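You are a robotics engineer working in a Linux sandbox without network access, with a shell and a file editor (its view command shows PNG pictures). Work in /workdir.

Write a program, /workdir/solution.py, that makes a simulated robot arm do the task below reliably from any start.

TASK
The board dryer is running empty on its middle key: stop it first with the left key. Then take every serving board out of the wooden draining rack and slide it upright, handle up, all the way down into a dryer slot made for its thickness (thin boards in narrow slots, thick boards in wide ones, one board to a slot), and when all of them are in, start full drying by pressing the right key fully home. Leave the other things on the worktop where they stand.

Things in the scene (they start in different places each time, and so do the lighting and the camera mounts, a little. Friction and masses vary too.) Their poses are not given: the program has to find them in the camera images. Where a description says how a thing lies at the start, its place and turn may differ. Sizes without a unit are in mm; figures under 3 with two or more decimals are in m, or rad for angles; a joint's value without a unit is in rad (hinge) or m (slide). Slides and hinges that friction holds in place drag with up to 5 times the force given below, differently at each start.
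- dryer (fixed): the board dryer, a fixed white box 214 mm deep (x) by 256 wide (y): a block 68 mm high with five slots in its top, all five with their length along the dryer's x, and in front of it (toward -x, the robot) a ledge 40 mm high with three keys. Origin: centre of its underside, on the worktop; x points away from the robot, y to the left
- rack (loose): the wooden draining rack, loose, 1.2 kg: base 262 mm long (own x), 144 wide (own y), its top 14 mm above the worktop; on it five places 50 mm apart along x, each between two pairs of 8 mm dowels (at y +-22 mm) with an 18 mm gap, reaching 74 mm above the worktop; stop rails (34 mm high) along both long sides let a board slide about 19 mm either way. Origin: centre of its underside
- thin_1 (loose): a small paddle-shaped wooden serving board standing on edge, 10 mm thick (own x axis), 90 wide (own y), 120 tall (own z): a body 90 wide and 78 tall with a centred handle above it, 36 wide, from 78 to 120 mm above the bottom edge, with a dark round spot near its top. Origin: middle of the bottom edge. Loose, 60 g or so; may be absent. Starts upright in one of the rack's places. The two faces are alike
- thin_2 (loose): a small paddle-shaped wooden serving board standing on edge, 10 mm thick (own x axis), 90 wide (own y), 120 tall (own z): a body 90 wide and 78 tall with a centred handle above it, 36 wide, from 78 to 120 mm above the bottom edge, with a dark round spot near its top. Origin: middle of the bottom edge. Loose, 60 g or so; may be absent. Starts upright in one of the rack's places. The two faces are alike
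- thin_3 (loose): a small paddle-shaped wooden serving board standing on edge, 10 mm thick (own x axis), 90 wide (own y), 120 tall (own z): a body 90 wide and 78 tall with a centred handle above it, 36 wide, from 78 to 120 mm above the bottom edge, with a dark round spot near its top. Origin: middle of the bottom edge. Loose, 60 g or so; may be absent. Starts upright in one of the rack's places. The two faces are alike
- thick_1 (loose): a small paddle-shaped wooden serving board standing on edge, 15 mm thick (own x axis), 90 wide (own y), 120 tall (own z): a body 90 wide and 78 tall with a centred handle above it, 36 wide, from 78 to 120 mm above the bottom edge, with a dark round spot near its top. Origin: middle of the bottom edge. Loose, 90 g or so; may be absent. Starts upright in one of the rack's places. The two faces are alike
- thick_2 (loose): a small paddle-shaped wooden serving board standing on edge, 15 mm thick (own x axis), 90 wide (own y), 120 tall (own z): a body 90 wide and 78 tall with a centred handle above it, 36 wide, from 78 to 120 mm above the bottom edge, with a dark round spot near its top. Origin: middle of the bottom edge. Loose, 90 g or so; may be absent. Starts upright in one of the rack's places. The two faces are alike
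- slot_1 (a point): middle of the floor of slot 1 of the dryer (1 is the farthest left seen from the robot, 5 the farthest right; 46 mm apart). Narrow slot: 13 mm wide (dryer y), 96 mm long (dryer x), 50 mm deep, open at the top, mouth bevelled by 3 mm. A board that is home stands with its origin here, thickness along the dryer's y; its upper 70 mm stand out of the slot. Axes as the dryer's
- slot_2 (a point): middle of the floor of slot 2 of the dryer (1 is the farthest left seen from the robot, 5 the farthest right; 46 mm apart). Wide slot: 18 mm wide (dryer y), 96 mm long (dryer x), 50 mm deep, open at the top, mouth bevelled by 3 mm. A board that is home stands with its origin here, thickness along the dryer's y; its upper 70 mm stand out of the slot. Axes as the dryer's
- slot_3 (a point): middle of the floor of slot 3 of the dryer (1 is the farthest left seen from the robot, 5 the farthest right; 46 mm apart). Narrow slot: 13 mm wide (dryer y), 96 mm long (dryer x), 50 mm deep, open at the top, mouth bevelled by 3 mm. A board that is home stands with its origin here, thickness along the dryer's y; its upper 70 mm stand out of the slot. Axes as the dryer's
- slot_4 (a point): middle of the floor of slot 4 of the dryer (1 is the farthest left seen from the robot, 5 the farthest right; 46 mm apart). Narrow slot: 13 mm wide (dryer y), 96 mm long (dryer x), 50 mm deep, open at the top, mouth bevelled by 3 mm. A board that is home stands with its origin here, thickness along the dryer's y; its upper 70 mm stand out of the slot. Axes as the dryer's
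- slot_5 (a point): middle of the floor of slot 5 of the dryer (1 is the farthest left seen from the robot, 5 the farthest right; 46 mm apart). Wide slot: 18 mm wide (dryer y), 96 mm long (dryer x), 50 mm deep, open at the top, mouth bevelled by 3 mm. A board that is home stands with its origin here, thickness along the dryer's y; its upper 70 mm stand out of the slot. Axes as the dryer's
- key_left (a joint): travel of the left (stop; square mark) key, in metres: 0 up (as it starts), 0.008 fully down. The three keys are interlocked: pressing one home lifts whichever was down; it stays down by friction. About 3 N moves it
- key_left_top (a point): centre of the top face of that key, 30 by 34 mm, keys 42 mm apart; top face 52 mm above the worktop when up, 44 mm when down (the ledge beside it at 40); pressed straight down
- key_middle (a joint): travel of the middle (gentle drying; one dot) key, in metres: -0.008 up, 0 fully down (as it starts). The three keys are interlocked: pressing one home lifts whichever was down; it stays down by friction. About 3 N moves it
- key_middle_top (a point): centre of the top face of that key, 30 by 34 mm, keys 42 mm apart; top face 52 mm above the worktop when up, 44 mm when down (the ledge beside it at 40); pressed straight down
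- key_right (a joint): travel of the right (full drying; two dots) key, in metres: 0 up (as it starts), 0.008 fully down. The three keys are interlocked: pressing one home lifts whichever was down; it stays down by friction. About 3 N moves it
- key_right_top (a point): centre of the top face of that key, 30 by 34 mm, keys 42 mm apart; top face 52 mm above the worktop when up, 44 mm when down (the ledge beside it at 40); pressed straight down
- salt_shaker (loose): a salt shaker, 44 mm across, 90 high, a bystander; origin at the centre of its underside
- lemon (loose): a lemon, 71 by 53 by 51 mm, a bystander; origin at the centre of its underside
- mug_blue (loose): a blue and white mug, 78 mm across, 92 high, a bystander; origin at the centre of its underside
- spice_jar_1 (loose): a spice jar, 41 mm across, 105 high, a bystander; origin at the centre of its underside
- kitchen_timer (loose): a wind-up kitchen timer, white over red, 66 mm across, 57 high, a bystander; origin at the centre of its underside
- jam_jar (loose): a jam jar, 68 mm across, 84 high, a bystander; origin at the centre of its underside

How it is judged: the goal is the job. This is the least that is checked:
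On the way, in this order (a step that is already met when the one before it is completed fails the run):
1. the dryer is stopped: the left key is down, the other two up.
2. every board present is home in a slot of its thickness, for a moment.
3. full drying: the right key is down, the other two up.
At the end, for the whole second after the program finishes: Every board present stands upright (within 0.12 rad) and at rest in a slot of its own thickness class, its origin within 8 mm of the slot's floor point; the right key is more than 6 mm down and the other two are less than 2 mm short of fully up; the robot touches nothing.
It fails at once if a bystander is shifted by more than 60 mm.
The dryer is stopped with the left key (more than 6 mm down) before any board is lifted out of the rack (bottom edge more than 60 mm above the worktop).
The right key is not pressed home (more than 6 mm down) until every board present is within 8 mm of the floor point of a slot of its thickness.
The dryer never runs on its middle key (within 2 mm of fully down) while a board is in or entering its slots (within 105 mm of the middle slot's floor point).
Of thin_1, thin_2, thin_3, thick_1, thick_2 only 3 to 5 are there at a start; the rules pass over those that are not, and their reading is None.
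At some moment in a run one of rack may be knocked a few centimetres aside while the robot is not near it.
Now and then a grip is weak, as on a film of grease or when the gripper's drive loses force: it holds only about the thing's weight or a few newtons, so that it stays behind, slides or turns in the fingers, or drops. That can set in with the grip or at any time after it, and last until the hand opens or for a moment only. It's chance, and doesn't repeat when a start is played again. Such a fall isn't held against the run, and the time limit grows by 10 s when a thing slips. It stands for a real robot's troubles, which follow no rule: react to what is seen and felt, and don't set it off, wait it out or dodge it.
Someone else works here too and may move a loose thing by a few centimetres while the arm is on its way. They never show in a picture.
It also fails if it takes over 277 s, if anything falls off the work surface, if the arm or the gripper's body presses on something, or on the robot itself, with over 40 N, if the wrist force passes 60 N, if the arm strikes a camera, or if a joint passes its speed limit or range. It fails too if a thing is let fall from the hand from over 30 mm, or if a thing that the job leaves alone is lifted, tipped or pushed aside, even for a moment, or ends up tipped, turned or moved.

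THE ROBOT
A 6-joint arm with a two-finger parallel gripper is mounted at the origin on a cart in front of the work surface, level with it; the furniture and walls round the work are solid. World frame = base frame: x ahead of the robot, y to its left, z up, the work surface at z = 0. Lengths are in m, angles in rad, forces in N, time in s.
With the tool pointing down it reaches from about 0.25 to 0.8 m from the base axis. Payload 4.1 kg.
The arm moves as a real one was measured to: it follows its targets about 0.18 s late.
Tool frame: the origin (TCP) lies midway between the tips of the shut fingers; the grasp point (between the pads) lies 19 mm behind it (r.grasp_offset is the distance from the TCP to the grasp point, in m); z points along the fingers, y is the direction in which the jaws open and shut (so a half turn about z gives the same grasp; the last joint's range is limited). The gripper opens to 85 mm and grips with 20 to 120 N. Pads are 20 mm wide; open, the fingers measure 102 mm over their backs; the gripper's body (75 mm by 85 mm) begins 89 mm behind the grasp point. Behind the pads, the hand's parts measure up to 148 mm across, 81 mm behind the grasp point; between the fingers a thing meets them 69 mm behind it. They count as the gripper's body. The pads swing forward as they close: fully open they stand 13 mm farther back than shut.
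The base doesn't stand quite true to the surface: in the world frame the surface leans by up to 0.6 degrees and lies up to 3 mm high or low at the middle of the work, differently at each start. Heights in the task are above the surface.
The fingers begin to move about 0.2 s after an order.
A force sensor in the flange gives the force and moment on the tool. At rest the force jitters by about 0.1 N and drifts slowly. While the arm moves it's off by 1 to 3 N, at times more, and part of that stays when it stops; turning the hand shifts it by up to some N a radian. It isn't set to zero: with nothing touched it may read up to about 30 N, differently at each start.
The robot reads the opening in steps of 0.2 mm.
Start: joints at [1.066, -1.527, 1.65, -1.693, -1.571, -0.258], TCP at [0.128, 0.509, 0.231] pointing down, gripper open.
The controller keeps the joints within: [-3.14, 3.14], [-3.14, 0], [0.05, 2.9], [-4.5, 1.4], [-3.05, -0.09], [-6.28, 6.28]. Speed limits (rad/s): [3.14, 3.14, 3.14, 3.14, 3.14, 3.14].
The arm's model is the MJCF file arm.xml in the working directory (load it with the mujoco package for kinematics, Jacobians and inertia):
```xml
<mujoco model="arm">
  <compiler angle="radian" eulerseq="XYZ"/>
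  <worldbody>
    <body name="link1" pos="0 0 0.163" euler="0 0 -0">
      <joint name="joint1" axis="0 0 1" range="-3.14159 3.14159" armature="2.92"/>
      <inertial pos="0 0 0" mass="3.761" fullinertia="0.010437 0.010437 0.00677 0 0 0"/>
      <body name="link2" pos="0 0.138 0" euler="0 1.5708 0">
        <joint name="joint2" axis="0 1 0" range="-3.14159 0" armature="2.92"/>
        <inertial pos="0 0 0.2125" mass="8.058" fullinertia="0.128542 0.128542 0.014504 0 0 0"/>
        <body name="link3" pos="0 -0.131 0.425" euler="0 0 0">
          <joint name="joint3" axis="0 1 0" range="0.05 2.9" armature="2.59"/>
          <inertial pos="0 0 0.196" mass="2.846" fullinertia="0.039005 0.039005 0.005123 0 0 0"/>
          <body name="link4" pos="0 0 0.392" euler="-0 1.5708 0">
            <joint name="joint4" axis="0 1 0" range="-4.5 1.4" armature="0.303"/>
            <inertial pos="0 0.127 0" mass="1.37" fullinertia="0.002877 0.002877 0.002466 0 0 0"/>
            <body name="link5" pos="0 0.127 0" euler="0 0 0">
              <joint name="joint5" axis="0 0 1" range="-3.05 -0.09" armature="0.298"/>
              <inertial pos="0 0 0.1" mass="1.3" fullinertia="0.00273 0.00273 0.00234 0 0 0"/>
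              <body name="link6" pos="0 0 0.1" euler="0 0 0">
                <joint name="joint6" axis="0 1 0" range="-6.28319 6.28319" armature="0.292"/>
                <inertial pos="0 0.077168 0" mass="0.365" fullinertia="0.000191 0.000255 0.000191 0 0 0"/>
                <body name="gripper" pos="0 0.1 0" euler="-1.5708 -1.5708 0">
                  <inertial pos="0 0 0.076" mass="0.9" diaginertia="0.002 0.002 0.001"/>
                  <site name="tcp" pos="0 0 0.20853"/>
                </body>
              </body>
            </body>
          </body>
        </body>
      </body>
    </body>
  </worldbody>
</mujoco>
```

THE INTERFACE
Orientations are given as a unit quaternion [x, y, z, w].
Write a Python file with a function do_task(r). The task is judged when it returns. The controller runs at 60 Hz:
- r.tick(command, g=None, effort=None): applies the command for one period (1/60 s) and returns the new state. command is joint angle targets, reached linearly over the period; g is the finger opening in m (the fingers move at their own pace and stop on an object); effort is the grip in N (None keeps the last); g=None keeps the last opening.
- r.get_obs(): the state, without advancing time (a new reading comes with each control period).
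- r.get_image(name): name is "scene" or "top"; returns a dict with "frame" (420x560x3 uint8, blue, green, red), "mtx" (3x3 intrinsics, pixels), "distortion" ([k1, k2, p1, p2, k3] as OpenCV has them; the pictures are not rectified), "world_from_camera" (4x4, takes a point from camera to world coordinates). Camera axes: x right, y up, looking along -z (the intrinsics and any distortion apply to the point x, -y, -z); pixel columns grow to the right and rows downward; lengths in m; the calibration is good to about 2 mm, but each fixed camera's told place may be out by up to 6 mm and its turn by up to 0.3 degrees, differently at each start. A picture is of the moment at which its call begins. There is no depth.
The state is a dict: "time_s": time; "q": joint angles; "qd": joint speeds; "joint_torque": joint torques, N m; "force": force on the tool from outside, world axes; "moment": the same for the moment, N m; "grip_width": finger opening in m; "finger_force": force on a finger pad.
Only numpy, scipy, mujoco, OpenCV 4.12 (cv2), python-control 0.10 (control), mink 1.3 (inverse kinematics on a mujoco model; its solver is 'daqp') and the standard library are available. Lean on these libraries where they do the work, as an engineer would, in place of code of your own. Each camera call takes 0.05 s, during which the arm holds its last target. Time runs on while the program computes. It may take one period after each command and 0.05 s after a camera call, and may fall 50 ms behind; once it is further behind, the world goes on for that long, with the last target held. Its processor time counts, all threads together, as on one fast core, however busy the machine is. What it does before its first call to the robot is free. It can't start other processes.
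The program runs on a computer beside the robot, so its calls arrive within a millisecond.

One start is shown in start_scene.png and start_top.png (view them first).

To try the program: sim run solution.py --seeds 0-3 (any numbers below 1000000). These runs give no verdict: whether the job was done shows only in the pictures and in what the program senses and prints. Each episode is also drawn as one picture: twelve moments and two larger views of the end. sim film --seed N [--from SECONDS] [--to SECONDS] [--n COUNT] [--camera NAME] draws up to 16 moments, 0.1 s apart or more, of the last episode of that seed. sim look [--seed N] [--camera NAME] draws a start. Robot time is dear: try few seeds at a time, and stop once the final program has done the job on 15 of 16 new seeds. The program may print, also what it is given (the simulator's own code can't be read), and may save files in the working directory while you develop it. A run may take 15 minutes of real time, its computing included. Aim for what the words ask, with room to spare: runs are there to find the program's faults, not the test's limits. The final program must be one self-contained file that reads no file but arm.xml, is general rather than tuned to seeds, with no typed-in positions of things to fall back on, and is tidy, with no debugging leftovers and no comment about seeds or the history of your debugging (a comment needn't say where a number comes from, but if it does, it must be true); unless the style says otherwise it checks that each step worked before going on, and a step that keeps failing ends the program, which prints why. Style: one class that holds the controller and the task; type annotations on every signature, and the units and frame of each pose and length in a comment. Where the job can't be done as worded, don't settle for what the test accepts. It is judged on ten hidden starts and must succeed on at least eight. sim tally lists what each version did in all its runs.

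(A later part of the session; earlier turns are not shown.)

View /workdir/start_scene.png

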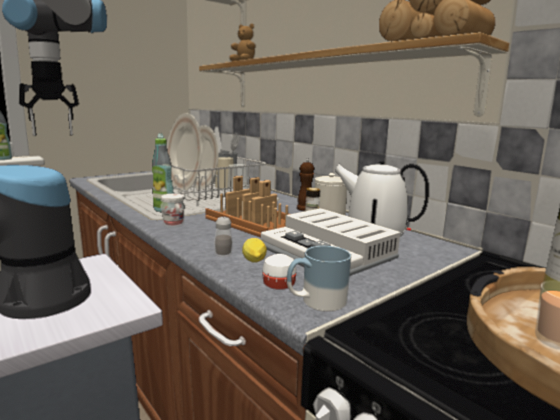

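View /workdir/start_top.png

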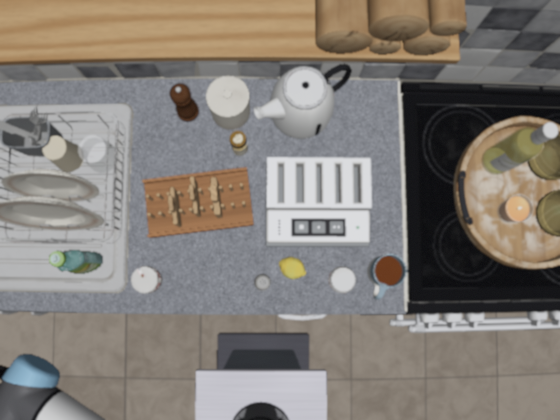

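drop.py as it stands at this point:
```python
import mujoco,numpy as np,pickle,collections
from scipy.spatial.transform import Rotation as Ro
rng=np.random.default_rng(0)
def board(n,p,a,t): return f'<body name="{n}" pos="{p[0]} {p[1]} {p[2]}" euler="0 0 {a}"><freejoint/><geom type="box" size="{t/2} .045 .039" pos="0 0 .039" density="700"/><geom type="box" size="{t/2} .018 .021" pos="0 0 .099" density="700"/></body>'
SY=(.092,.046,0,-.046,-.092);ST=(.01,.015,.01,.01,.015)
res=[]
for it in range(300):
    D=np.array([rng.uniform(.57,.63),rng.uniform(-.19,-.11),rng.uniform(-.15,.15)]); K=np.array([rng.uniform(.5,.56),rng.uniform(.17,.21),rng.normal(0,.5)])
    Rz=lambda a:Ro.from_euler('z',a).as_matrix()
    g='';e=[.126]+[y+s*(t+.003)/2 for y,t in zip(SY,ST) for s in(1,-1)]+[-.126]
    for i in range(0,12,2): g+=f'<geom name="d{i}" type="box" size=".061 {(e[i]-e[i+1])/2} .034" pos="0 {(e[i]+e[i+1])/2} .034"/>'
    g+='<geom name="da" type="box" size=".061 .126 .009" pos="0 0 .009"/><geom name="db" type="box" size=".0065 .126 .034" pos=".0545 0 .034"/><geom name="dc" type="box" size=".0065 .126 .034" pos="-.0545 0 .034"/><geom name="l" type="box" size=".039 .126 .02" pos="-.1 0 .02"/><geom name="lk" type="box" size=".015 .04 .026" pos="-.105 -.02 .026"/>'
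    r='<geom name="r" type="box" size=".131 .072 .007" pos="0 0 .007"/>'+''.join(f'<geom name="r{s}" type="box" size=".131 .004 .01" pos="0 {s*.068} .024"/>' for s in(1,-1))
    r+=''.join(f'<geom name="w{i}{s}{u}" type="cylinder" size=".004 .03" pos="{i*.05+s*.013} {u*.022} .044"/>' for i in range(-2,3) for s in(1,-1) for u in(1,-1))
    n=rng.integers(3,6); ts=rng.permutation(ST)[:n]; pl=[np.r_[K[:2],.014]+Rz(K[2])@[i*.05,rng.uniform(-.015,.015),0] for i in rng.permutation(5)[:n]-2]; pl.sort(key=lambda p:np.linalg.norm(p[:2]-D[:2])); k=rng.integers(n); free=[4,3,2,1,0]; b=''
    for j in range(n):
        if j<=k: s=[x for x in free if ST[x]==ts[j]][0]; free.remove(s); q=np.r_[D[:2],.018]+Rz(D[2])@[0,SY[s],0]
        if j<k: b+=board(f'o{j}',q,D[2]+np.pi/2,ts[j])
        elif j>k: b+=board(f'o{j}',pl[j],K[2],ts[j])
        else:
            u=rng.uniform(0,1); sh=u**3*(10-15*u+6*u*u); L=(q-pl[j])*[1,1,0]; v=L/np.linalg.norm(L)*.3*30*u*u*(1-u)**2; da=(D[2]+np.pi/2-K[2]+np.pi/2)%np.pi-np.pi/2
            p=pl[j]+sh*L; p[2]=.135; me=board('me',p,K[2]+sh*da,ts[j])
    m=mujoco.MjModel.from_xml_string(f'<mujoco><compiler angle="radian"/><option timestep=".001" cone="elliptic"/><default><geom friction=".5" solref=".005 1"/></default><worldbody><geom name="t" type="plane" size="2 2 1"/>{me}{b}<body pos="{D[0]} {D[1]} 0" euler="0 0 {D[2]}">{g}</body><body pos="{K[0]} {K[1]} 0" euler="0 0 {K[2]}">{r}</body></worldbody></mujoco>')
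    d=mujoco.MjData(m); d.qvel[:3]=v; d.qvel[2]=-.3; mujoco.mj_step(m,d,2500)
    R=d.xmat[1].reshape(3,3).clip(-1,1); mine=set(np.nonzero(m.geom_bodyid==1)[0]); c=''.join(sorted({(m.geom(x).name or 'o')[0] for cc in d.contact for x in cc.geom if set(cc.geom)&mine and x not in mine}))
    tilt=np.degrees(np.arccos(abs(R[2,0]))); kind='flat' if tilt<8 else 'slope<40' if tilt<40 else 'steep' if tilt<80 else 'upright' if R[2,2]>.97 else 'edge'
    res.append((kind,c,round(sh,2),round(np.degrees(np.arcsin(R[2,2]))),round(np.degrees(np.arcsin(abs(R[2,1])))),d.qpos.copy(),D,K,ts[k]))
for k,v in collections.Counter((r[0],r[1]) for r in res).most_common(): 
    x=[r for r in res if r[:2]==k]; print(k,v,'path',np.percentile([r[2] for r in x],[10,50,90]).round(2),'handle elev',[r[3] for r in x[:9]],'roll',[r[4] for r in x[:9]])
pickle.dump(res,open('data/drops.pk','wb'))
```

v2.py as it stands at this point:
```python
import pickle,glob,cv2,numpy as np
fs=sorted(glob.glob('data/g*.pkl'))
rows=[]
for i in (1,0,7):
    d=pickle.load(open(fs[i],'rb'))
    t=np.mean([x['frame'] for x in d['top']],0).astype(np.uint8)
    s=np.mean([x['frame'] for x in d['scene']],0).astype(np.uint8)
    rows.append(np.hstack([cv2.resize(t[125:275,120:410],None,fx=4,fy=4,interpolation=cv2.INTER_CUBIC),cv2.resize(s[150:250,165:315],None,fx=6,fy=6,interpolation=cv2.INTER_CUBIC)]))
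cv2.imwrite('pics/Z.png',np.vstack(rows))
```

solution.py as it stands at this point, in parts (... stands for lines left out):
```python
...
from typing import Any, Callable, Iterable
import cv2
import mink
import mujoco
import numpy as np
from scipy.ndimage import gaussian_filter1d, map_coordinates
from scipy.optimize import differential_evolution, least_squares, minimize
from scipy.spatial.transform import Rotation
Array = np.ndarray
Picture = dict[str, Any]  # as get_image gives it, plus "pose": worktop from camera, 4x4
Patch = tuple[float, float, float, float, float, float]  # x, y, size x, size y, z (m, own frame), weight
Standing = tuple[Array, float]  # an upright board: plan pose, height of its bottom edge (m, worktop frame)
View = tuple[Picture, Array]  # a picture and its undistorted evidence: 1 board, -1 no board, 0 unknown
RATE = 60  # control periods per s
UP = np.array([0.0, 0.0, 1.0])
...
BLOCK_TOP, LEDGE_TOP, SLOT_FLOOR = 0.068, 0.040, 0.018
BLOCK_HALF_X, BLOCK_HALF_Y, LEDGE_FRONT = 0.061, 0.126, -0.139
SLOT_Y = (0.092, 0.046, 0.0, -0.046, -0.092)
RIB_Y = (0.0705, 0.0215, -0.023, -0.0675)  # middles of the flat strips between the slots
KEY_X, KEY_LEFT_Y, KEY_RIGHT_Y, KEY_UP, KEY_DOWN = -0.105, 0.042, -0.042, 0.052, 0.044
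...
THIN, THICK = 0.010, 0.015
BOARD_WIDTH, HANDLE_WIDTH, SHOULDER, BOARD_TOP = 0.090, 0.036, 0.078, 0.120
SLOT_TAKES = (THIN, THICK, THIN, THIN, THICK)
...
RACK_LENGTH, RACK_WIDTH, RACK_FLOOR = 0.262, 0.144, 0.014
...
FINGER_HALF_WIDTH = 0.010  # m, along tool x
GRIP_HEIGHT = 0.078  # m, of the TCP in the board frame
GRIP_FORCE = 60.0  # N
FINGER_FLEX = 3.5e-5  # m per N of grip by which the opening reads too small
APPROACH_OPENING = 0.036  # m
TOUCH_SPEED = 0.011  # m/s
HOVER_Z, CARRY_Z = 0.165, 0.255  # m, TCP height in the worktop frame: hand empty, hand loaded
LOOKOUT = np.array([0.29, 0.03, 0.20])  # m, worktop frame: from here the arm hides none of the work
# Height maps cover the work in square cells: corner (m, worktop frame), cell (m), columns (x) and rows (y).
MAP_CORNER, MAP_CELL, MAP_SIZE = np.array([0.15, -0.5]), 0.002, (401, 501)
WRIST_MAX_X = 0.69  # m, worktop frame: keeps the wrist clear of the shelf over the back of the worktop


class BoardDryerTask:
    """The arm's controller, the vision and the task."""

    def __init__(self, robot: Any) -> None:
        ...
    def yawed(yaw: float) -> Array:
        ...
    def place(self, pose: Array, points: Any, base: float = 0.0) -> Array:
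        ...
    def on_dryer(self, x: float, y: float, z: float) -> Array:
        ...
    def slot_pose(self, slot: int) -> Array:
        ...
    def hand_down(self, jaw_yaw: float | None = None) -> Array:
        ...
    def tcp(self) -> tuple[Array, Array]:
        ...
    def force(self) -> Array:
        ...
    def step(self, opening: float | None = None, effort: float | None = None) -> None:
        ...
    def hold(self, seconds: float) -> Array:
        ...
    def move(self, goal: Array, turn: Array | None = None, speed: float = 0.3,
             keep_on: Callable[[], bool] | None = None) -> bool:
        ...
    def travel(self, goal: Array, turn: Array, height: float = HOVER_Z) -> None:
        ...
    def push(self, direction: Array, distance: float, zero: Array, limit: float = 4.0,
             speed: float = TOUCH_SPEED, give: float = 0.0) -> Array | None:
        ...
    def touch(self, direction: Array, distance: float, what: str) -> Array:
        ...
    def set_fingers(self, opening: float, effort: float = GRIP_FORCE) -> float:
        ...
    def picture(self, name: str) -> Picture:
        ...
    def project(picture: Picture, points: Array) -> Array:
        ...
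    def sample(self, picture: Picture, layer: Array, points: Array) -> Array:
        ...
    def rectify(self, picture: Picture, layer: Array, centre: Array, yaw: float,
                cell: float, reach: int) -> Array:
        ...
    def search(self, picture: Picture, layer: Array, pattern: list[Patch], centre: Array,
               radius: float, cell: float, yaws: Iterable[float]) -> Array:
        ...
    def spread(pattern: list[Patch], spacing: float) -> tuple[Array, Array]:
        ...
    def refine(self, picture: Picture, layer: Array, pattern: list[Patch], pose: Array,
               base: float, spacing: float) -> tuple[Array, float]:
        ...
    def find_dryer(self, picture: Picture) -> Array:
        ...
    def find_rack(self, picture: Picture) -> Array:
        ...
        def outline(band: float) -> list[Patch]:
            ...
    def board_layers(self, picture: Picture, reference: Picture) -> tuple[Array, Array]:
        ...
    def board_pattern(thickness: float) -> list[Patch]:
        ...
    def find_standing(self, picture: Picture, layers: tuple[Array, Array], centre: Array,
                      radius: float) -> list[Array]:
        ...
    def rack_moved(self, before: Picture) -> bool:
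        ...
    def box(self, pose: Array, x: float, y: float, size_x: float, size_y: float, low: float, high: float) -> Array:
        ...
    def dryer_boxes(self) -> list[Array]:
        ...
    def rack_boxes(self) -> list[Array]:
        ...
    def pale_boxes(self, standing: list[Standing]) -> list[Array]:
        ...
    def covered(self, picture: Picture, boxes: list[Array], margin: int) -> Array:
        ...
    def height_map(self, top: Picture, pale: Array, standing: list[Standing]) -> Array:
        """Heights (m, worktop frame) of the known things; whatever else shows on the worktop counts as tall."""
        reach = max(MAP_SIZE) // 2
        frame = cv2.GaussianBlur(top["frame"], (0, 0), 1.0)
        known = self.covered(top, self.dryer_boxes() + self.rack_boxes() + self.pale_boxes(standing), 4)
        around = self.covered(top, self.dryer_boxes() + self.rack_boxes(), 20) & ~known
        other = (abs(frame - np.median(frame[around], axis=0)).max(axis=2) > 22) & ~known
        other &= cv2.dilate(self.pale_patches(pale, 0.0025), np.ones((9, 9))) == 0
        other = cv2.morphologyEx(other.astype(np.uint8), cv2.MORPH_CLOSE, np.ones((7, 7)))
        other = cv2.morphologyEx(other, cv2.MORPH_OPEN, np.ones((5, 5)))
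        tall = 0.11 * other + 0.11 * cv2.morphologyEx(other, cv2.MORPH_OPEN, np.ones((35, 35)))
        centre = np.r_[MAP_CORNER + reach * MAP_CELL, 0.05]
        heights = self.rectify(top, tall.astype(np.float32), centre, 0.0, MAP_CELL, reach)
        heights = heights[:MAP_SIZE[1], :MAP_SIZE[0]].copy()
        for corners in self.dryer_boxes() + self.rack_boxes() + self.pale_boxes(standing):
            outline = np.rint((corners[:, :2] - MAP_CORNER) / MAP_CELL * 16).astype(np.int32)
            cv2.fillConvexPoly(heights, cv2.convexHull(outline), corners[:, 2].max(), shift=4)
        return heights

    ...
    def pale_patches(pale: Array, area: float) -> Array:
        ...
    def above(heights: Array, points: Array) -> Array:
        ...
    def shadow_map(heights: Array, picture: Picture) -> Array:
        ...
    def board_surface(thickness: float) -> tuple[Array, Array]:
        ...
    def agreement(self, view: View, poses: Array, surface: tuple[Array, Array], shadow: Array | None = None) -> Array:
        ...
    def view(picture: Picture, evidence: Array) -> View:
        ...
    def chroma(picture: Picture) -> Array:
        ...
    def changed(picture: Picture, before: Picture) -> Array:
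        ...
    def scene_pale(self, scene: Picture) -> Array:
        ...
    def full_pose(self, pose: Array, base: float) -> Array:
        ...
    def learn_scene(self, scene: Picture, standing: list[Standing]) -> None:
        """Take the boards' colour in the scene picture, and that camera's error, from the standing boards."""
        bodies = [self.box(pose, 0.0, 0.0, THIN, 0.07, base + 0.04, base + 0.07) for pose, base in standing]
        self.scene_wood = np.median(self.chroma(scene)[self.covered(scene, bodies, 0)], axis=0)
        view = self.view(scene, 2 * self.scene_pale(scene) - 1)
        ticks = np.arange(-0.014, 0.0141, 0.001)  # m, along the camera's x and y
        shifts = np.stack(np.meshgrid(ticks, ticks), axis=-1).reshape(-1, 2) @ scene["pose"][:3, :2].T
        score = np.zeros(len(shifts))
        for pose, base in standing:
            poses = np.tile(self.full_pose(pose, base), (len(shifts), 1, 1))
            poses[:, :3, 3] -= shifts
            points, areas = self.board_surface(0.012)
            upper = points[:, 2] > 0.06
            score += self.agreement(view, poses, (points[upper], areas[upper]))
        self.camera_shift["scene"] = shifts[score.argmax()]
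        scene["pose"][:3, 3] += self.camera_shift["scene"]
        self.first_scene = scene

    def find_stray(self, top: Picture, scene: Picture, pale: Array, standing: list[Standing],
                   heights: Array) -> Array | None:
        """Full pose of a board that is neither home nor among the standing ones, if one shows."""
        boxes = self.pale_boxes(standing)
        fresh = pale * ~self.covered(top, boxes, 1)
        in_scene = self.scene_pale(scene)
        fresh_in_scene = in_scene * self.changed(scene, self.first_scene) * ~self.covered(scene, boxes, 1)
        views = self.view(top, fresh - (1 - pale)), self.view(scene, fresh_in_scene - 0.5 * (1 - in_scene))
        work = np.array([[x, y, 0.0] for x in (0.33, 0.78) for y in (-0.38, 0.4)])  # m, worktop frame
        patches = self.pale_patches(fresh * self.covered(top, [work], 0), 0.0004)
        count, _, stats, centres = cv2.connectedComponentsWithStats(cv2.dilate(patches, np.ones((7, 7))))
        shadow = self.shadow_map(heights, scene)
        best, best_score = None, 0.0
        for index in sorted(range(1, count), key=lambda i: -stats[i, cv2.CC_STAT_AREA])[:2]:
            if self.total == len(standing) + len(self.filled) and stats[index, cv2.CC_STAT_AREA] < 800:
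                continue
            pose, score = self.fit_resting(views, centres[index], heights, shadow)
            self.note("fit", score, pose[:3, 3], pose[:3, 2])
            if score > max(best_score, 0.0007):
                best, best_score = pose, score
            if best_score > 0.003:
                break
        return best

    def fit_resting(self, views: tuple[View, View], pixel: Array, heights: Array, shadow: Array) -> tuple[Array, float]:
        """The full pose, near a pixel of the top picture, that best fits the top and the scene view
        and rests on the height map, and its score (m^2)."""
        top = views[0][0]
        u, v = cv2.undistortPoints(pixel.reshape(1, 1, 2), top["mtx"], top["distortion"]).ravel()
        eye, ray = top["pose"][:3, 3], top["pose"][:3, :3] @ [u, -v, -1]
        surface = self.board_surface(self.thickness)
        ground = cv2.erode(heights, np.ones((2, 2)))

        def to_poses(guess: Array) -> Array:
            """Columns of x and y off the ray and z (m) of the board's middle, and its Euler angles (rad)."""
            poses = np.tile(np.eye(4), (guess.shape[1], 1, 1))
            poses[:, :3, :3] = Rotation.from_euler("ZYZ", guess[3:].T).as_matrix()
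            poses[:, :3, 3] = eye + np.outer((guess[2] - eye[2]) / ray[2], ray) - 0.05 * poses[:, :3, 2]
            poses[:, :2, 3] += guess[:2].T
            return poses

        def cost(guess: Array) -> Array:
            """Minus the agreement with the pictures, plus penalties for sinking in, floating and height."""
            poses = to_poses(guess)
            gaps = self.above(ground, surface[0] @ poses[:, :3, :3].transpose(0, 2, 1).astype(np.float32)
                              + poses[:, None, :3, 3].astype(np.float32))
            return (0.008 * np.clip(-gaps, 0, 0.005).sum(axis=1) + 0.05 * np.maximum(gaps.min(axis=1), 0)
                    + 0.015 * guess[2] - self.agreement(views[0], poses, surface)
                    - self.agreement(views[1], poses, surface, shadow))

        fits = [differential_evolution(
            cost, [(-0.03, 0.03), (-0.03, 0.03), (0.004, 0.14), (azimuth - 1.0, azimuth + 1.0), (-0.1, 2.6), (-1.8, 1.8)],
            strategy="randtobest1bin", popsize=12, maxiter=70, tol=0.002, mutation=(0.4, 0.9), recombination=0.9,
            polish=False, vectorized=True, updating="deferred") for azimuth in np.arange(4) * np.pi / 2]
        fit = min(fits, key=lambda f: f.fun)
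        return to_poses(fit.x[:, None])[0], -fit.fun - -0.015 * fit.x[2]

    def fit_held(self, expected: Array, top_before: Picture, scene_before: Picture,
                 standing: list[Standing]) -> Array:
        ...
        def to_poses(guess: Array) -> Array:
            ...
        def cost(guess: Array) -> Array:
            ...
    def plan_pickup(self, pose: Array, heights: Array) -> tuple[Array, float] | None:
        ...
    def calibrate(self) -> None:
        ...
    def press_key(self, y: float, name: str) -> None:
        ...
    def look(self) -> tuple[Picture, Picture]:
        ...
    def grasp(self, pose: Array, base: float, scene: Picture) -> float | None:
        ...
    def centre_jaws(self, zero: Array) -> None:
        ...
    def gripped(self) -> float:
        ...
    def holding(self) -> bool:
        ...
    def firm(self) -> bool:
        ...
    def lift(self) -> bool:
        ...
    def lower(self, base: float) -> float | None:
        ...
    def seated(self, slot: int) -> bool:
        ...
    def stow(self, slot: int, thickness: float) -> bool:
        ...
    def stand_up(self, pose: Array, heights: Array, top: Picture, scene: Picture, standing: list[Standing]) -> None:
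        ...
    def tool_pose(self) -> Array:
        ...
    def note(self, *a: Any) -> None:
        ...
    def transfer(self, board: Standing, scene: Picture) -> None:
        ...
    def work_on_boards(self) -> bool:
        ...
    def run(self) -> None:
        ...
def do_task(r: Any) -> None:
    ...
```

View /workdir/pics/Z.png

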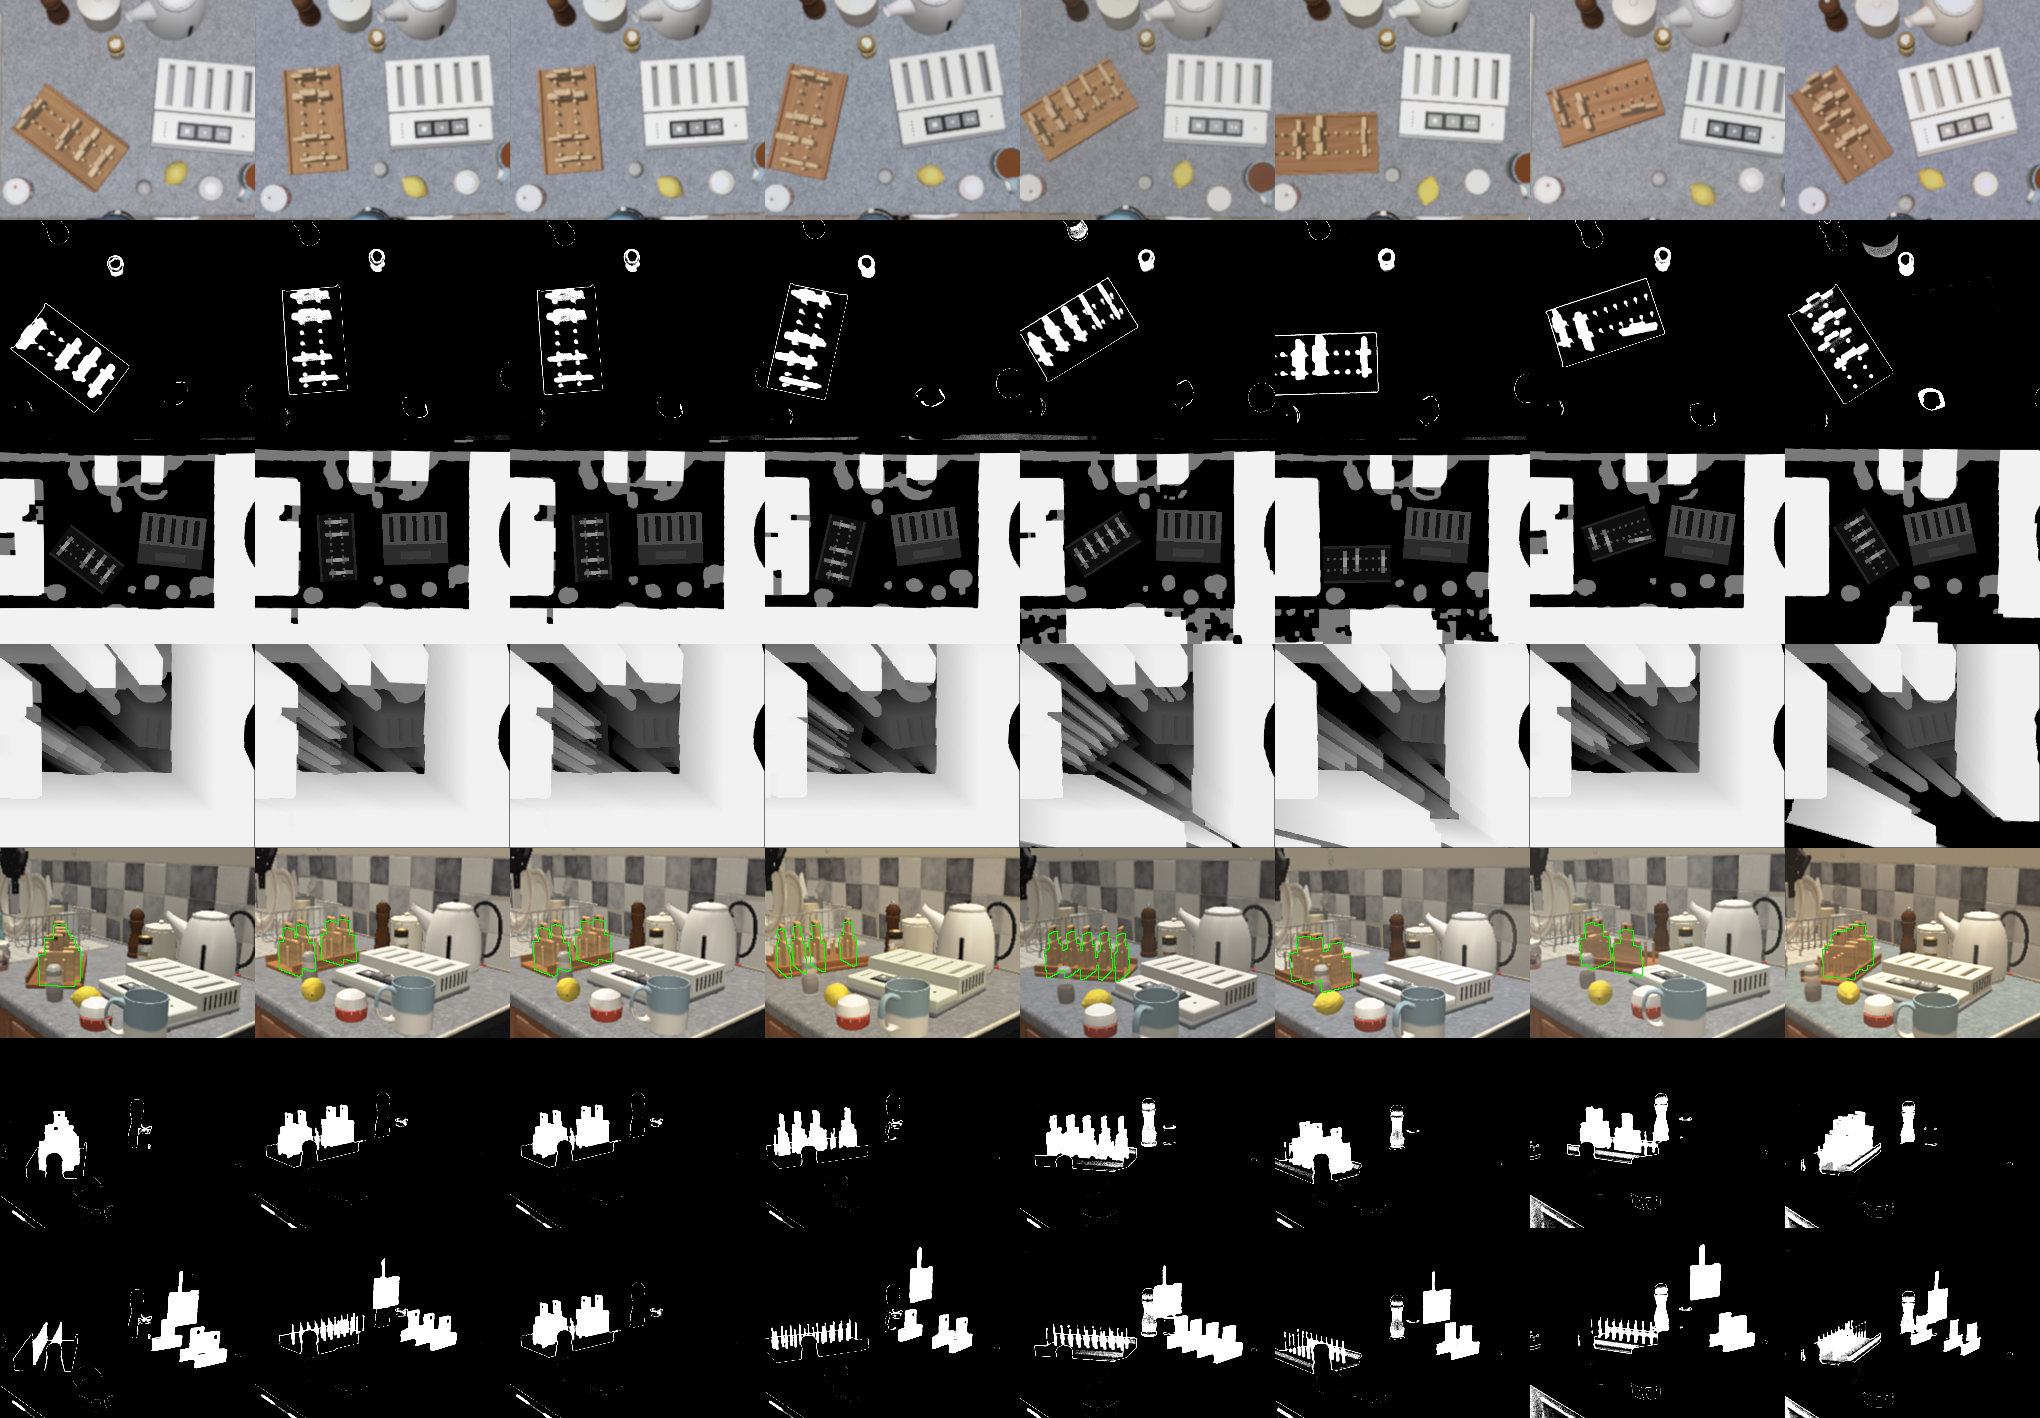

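```bash
cd /workdir; python - <<'E'
s=open('solution.py').read()
def rep(a,b):
    global s
    assert s.count(a)==1,a
    s=s.replace(a,b)
i=s.index("        view = self.view(scene, 2 * self.scene_pale(scene) - 1)"); j=s.index('        scene["pose"][:3, 3] += self.camera_shift["scene"]')
s=s[:i]+'''        zoom = 4
        fine = dict(scene, mtx=np.array([[zoom, 0, (zoom - 1) / 2], [0, zoom, (zoom - 1) / 2], [0, 0, 1]]) @ scene["mtx"],
                    frame=cv2.resize(self.scene_pale(scene).astype(np.float32), None, fx=zoom, fy=zoom))
        handles = [self.box(pose, 0.0, 0.0, THIN, HANDLE_WIDTH, base + SHOULDER, base + BOARD_TOP) for pose, base in standing]
        near = self.covered(fine, handles, 3 * zoom)
        template = (2.0 * self.covered(fine, self.pale_boxes(standing), 0) - 1) * near
        x, y, width, height = cv2.boundingRect(near.astype(np.uint8))
        slack = 7 * zoom  # pixels
        match = cv2.matchTemplate(fine["frame"][y - slack:y + height + slack, x - slack:x + width + slack],
                                  template[y:y + height, x:x + width].astype(np.float32), cv2.TM_CCORR)
        right, down = (np.array(cv2.minMaxLoc(match)[3]) - slack) / fine["mtx"][0, 0]
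        depth = (scene["pose"][:3, 3] - np.mean(handles, axis=(0, 1))) @ scene["pose"][:3, 2]
        self.camera_shift["scene"] = depth * scene["pose"][:3, :2] @ [-right, down]
'''+s[j:]
rep('''        tall = 0.11 * other + 0.11 * cv2.morphologyEx(other, cv2.MORPH_OPEN, np.ones((35, 35)))
''','''        tall = BYSTANDER_HEIGHT * other * self.covered(top, [WORK_AREA], 0)
''')
rep("axis=2) > 22)","axis=2) > 18)")
rep('''        work = np.array([[x, y, 0.0] for x in (0.33, 0.78) for y in (-0.38, 0.4)])  # m, worktop frame
''','')
rep("self.covered(top, [work], 0)","self.covered(top, [WORK_AREA], 0)")
rep('''WRIST_MAX_X =''','''WORK_AREA = np.array([[x, y, 0.0] for x in (0.33, 0.78) for y in (-0.38, 0.4)])  # m, worktop frame: corners
BYSTANDER_HEIGHT = 0.11  # m, at most
WRIST_MAX_X =''')
rep("-fit.fun - -0.015 * fit.x[2]","0.015 * fit.x[2] - fit.fun")
open('solution.py','w').write(s)
s=open('drop.py').read()
s=s.replace("    m=mujoco.MjModel.from_xml_string(f'<mujoco>","    m=mujoco.MjModel.from_xml_string(xml:=f'<mujoco>").replace("D,K,ts[k]))","D,K,ts[k],xml,[x for x in range(5) if x not in free and x!=sme],pl[k+1:]))").replace("            u=rng.uniform(0,1);","            sme=s; u=rng.uniform(0,1);")
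open('drop.py','w').write(s)
E
python col2.py; python drop.py >/dev/null
cat > tfit.py <<'E'
import pickle,glob,cv2,numpy as np,time,sys,mujoco,collections
from solution import *
from multiprocessing import Pool
cv2.setNumThreads(1)
class R:
    def get_obs(s): return {'q':np.array([1.066, -1.527, 1.65, -1.693, -1.571, -0.258])}
g=pickle.load(open(sorted(glob.glob('data/g*.pkl'))[3],'rb')); res=pickle.load(open('data/drops.pk','rb'))
def render(m,d,im,cols,roi,hide=False):
    x0,x1,y0,y1=roi; u,v=np.meshgrid(np.arange(x0,x1,.5)-.25,np.arange(y0,y1,.5)-.25)
    p=cv2.undistortPoints(np.c_[u.ravel(),v.ravel()][:,None],im['mtx'],np.array(im['distortion']))[:,0]; T=im['world_from_camera']
    vec=np.c_[p[:,0],-p[:,1],-np.ones(len(p))]@T[:3,:3].T; gid=np.zeros(len(p),np.int32); dist=np.zeros(len(p))
    a=dict(m=m,d=d,pnt=T[:3,3].copy(),vec=vec.ravel(),geomgroup=None,flg_static=1,bodyexclude=1 if hide else -1,geomid=gid,dist=dist,nray=len(p),cutoff=10.)
    try: mujoco.mj_multiRay(**a)
    except TypeError: mujoco.mj_multiRay(**a,normal=None)
    f=np.zeros((420,560,3),np.float32)+cols[0]; f[y0:y1,x0:x1]=cv2.resize(cols[np.maximum(gid,0)].reshape(*u.shape,3),None,fx=.5,fy=.5,interpolation=cv2.INTER_AREA)
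    P=T.copy(); P[:3,3]+=np.random.normal(0,.0008,3)
    return dict(im,frame=cv2.GaussianBlur(f,(0,0),.8),pose=P,distortion=np.array(im['distortion']))
def one(k):
    kind,c,sh,el,ro,q,D,K,th,xml,filled,pl=res[k]; m=mujoco.MjModel.from_xml_string(xml); d=mujoco.MjData(m); d.qpos[:]=q; mujoco.mj_forward(m,d)
    C={'t':(150,145,140),'d':(225,225,225),'l':(225,225,225),'r':(85,125,168),'w':(125,170,200),'o':(125,170,200)}; cols=np.float32([C[(m.geom(i).name or 'o')[0]] for i in range(m.ngeom)])
    top=render(m,d,g['top'][0],cols,(110,440,80,320)); sc=render(m,d,g['scene'][0],cols,(140,440,140,290))
    t=BoardDryerTask(R()); t.dryer=D;t.rack=K;t.filled=set(filled);t.thickness=th;t.total=9;t.first_scene=render(m,d,g['scene'][0],cols,(140,440,140,290),True); t.scene_wood=np.log([125/200,170/200])
    st=[(np.r_[p[:2],K[2]],.014) for p in pl]; pale=t.board_layers(top,top)[1]; t0=time.process_time(); H=t.height_map(top,pale,st); P=t.find_stray(top,sc,pale,st,H); t1=time.process_time()
    G=np.eye(4);G[:3,:3]=d.xmat[1].reshape(3,3);G[:3,3]=d.xpos[1]
    if P is None: return kind,c,el,999,999,False,False,t1-t0,0,k
    e=np.linalg.norm((P-G)@[0,0,.104,1])*1e3; a=np.degrees(max(np.arccos(min(1,P[:3,2]@G[:3,2])),np.arccos(min(1,abs(P[:3,0]@G[:3,0])))))
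    return kind,c,el,e,a,t.plan_pickup(P,H) is not None,t.plan_pickup(G,H) is not None,t1-t0,time.process_time()-t1,k
if __name__=='__main__':
    out=Pool(4).map(one,range(int(sys.argv[1])))
    for k,v in collections.Counter(r[:2] for r in out).most_common():
        x=[r for r in out if r[:2]==k]; print(k,v,'good',sum(r[3]<5 and r[4]<8 for r in x),'plan',sum(r[5] for r in x),'planGT',sum(r[6] for r in x),'med',np.median([r[3:5] for r in x],0).round(1),'bad',[(r[9],r[2],round(r[3]),round(r[4])) for r in x if not(r[3]<5 and r[4]<8)][:6],'noplan',[(r[9],r[2]) for r in x if not r[5]][:6])
    print('all',np.mean([r[3]<5 and r[4]<8 for r in out]),np.mean([r[3]<5 and r[4]<8 and r[5] for r in out]),np.mean([r[7:9] for r in out],0))
E
OMP_NUM_THREADS=1 OPENBLAS_NUM_THREADS=1 python tfit.py 200
```

```text
4 [-0.5913644  -0.22314358] [0.00047037 0.00071316 0.00324254] 0.0809626579284668 0.026303768157958984 0.07307291030883789
4 [-0.6499748 -0.2502942] [ 0.00175193 -0.00122805  0.00069109] 0.04024481773376465 0.025284528732299805 0.07173490524291992
4 [-0.6499748  -0.25131464] [ 0.00175186 -0.00122802  0.00069112] 0.03838324546813965 0.019924640655517578 0.06654191017150879
4 [-0.7295146 -0.2657032] [-0.00201465  0.00193721  0.00069053] 0.052826642990112305 0.025121688842773438 0.07282638549804688
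5 [-0.5842533  -0.23361492] [ 0.00017119 -0.00181185 -0.00477762] 0.06885218620300293 0.024571895599365234 0.07164931297302246
3 [-0.6268978  -0.25131464] [-0.00079203  0.00111857  0.00134712] 0.040132999420166016 0.023769378662109375 0.07246994972229004
3 [-0.5328045  -0.23503828] [-0.00341796  0.00170497 -0.00336129] 0.04389810562133789 0.025583505630493164 0.07136321067810059
4 [-0.6734743 -0.2854476] [-0.00668887  0.00672376  0.00194333] 0.06700372695922852 0.025791168212890625 0.06868910789489746
('flat', 'd') 32 good 32 plan 22 planGT 22 med [1.  0.4] bad [] noplan [(27, 0), (79, 0), (95, 0), (137, 0), (144, 0), (155, 0)]
('upright', 'd') 31 good 31 plan 31 planGT 31 med [1.2 1.3] bad [] noplan []
('steep', 'do') 20 good 17 plan 19 planGT 19 med [2.  1.2] bad [(26, 61, 14, 9), (145, 62, 9, 2), (167, 62, 10, 7)] noplan [(124, 0)]
('upright', 'r') 19 good 19 plan 19 planGT 19 med [1.6 1.1] bad [] noplan []
('steep', 'dt') 14 good 14 plan 10 planGT 10 med [1.1 0.8] bad [] noplan [(5, -56), (80, -55), (97, -57), (135, -55)]
('flat', 't') 14 good 14 plan 2 planGT 2 med [1.  0.5] bad [] noplan [(4, 0), (10, 0), (19, 0), (57, 0), (60, 0), (81, 0)]
('slope<40', 'rt') 11 good 10 plan 4 planGT 4 med [1.6 2.1] bad [(161, -11, 5, 4)] noplan [(62, 16), (65, 16), (82, 0), (123, 15), (131, 0), (161, -11)]
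('upright', 't') 9 good 0 plan 6 planGT 0 med [37.7  6.7] bad [(31, 90, 17, 1), (63, 90, 21, 1), (78, 90, 38, 31), (92, 90, 21, 2), (118, 90, 999, 999), (129, 90, 39, 0)] noplan [(118, 90), (172, 90), (190, 90)]
('slope<40', 'do') 7 good 7 plan 2 planGT 2 med [1.5 0.7] bad [] noplan [(28, 17), (32, 15), (111, 16), (139, 18), (192, 14)]
('edge', 't') 5 good 3 plan 1 planGT 2 med [2.1 1.7] bad [(22, 0, 28, 7), (96, 0, 999, 999)] noplan [(22, 0), (86, 0), (96, 0), (100, 0)]
('slope<40', 'dl') 4 good 4 plan 4 planGT 4 med [1.6 1. ] bad [] noplan []
('slope<40', 'lt') 4 good 4 plan 3 planGT 3 med [0.8 0.5] bad [] noplan [(9, 29)]
('slope<40', 'dt') 4 good 4 plan 4 planGT 4 med [1.6 0.8] bad [] noplan []
('flat', 'do') 3 good 3 plan 0 planGT 0 med [2.5 0.4] bad [] noplan [(51, 0), (85, 0), (177, 0)]
('upright', 'w') 3 good 0 plan 1 planGT 1 med [999. 999.] bad [(76, 90, 999, 999), (174, 90, 999, 999), (179, 90, 19, 11)] noplan [(76, 90), (174, 90)]
('steep', 'ow') 2 good 2 plan 2 planGT 2 med [3.1 1. ] bad [] noplan []
('edge', 'r') 2 good 2 plan 2 planGT 2 med [3.4 2.1] bad [] noplan []
('slope<40', 'ow') 2 good 0 plan 0 planGT 0 med [999. 999.] bad [(66, 24, 999, 999), (140, 23, 999, 999)] noplan [(66, 24), (140, 23)]
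('edge', 'lt') 2 good 1 plan 1 planGT 0 med [28.3 40.5] bad [(106, 9, 52, 80)] noplan [(103, 9)]
('steep', 'rw') 2 good 2 plan 2 planGT 2 med [2.8 1.5] bad [] noplan []
('steep', 'drt') 1 good 1 plan 1 planGT 1 med [1.6 0.9] bad [] noplan []
('slope<40', 'dr') 1 good 1 plan 0 planGT 0 med [1.5 1.3] bad [] noplan [(33, 17)]
('slope<40', 'rtw') 1 good 1 plan 1 planGT 1 med [0.8 1.3] bad [] noplan []
('slope<40', 'lr') 1 good 1 plan 1 planGT 1 med [2.  1.4] bad [] noplan []
('steep', 'dlo') 1 good 1 plan 1 planGT 1 med [1.2 1.2] bad [] noplan []
('edge', 'dr') 1 good 1 plan 1 planGT 1 med [1.5 0.6] bad [] noplan []
('slope<40', 'dlt') 1 good 1 plan 1 planGT 1 med [0.7 3.3] bad [] noplan []
('slope<40', 'dlr') 1 good 1 plan 1 planGT 1 med [1.7 1.5] bad [] noplan []
('slope<40', 'tw') 1 good 1 plan 0 planGT 0 med [3.2 2.4] bad [] noplan [(180, -40)]
('upright', 'dt') 1 good 1 plan 1 planGT 1 med [1.2 0.3] bad [] noplan []
all 0.895 0.66 [0.84379788 0.03897406]
```

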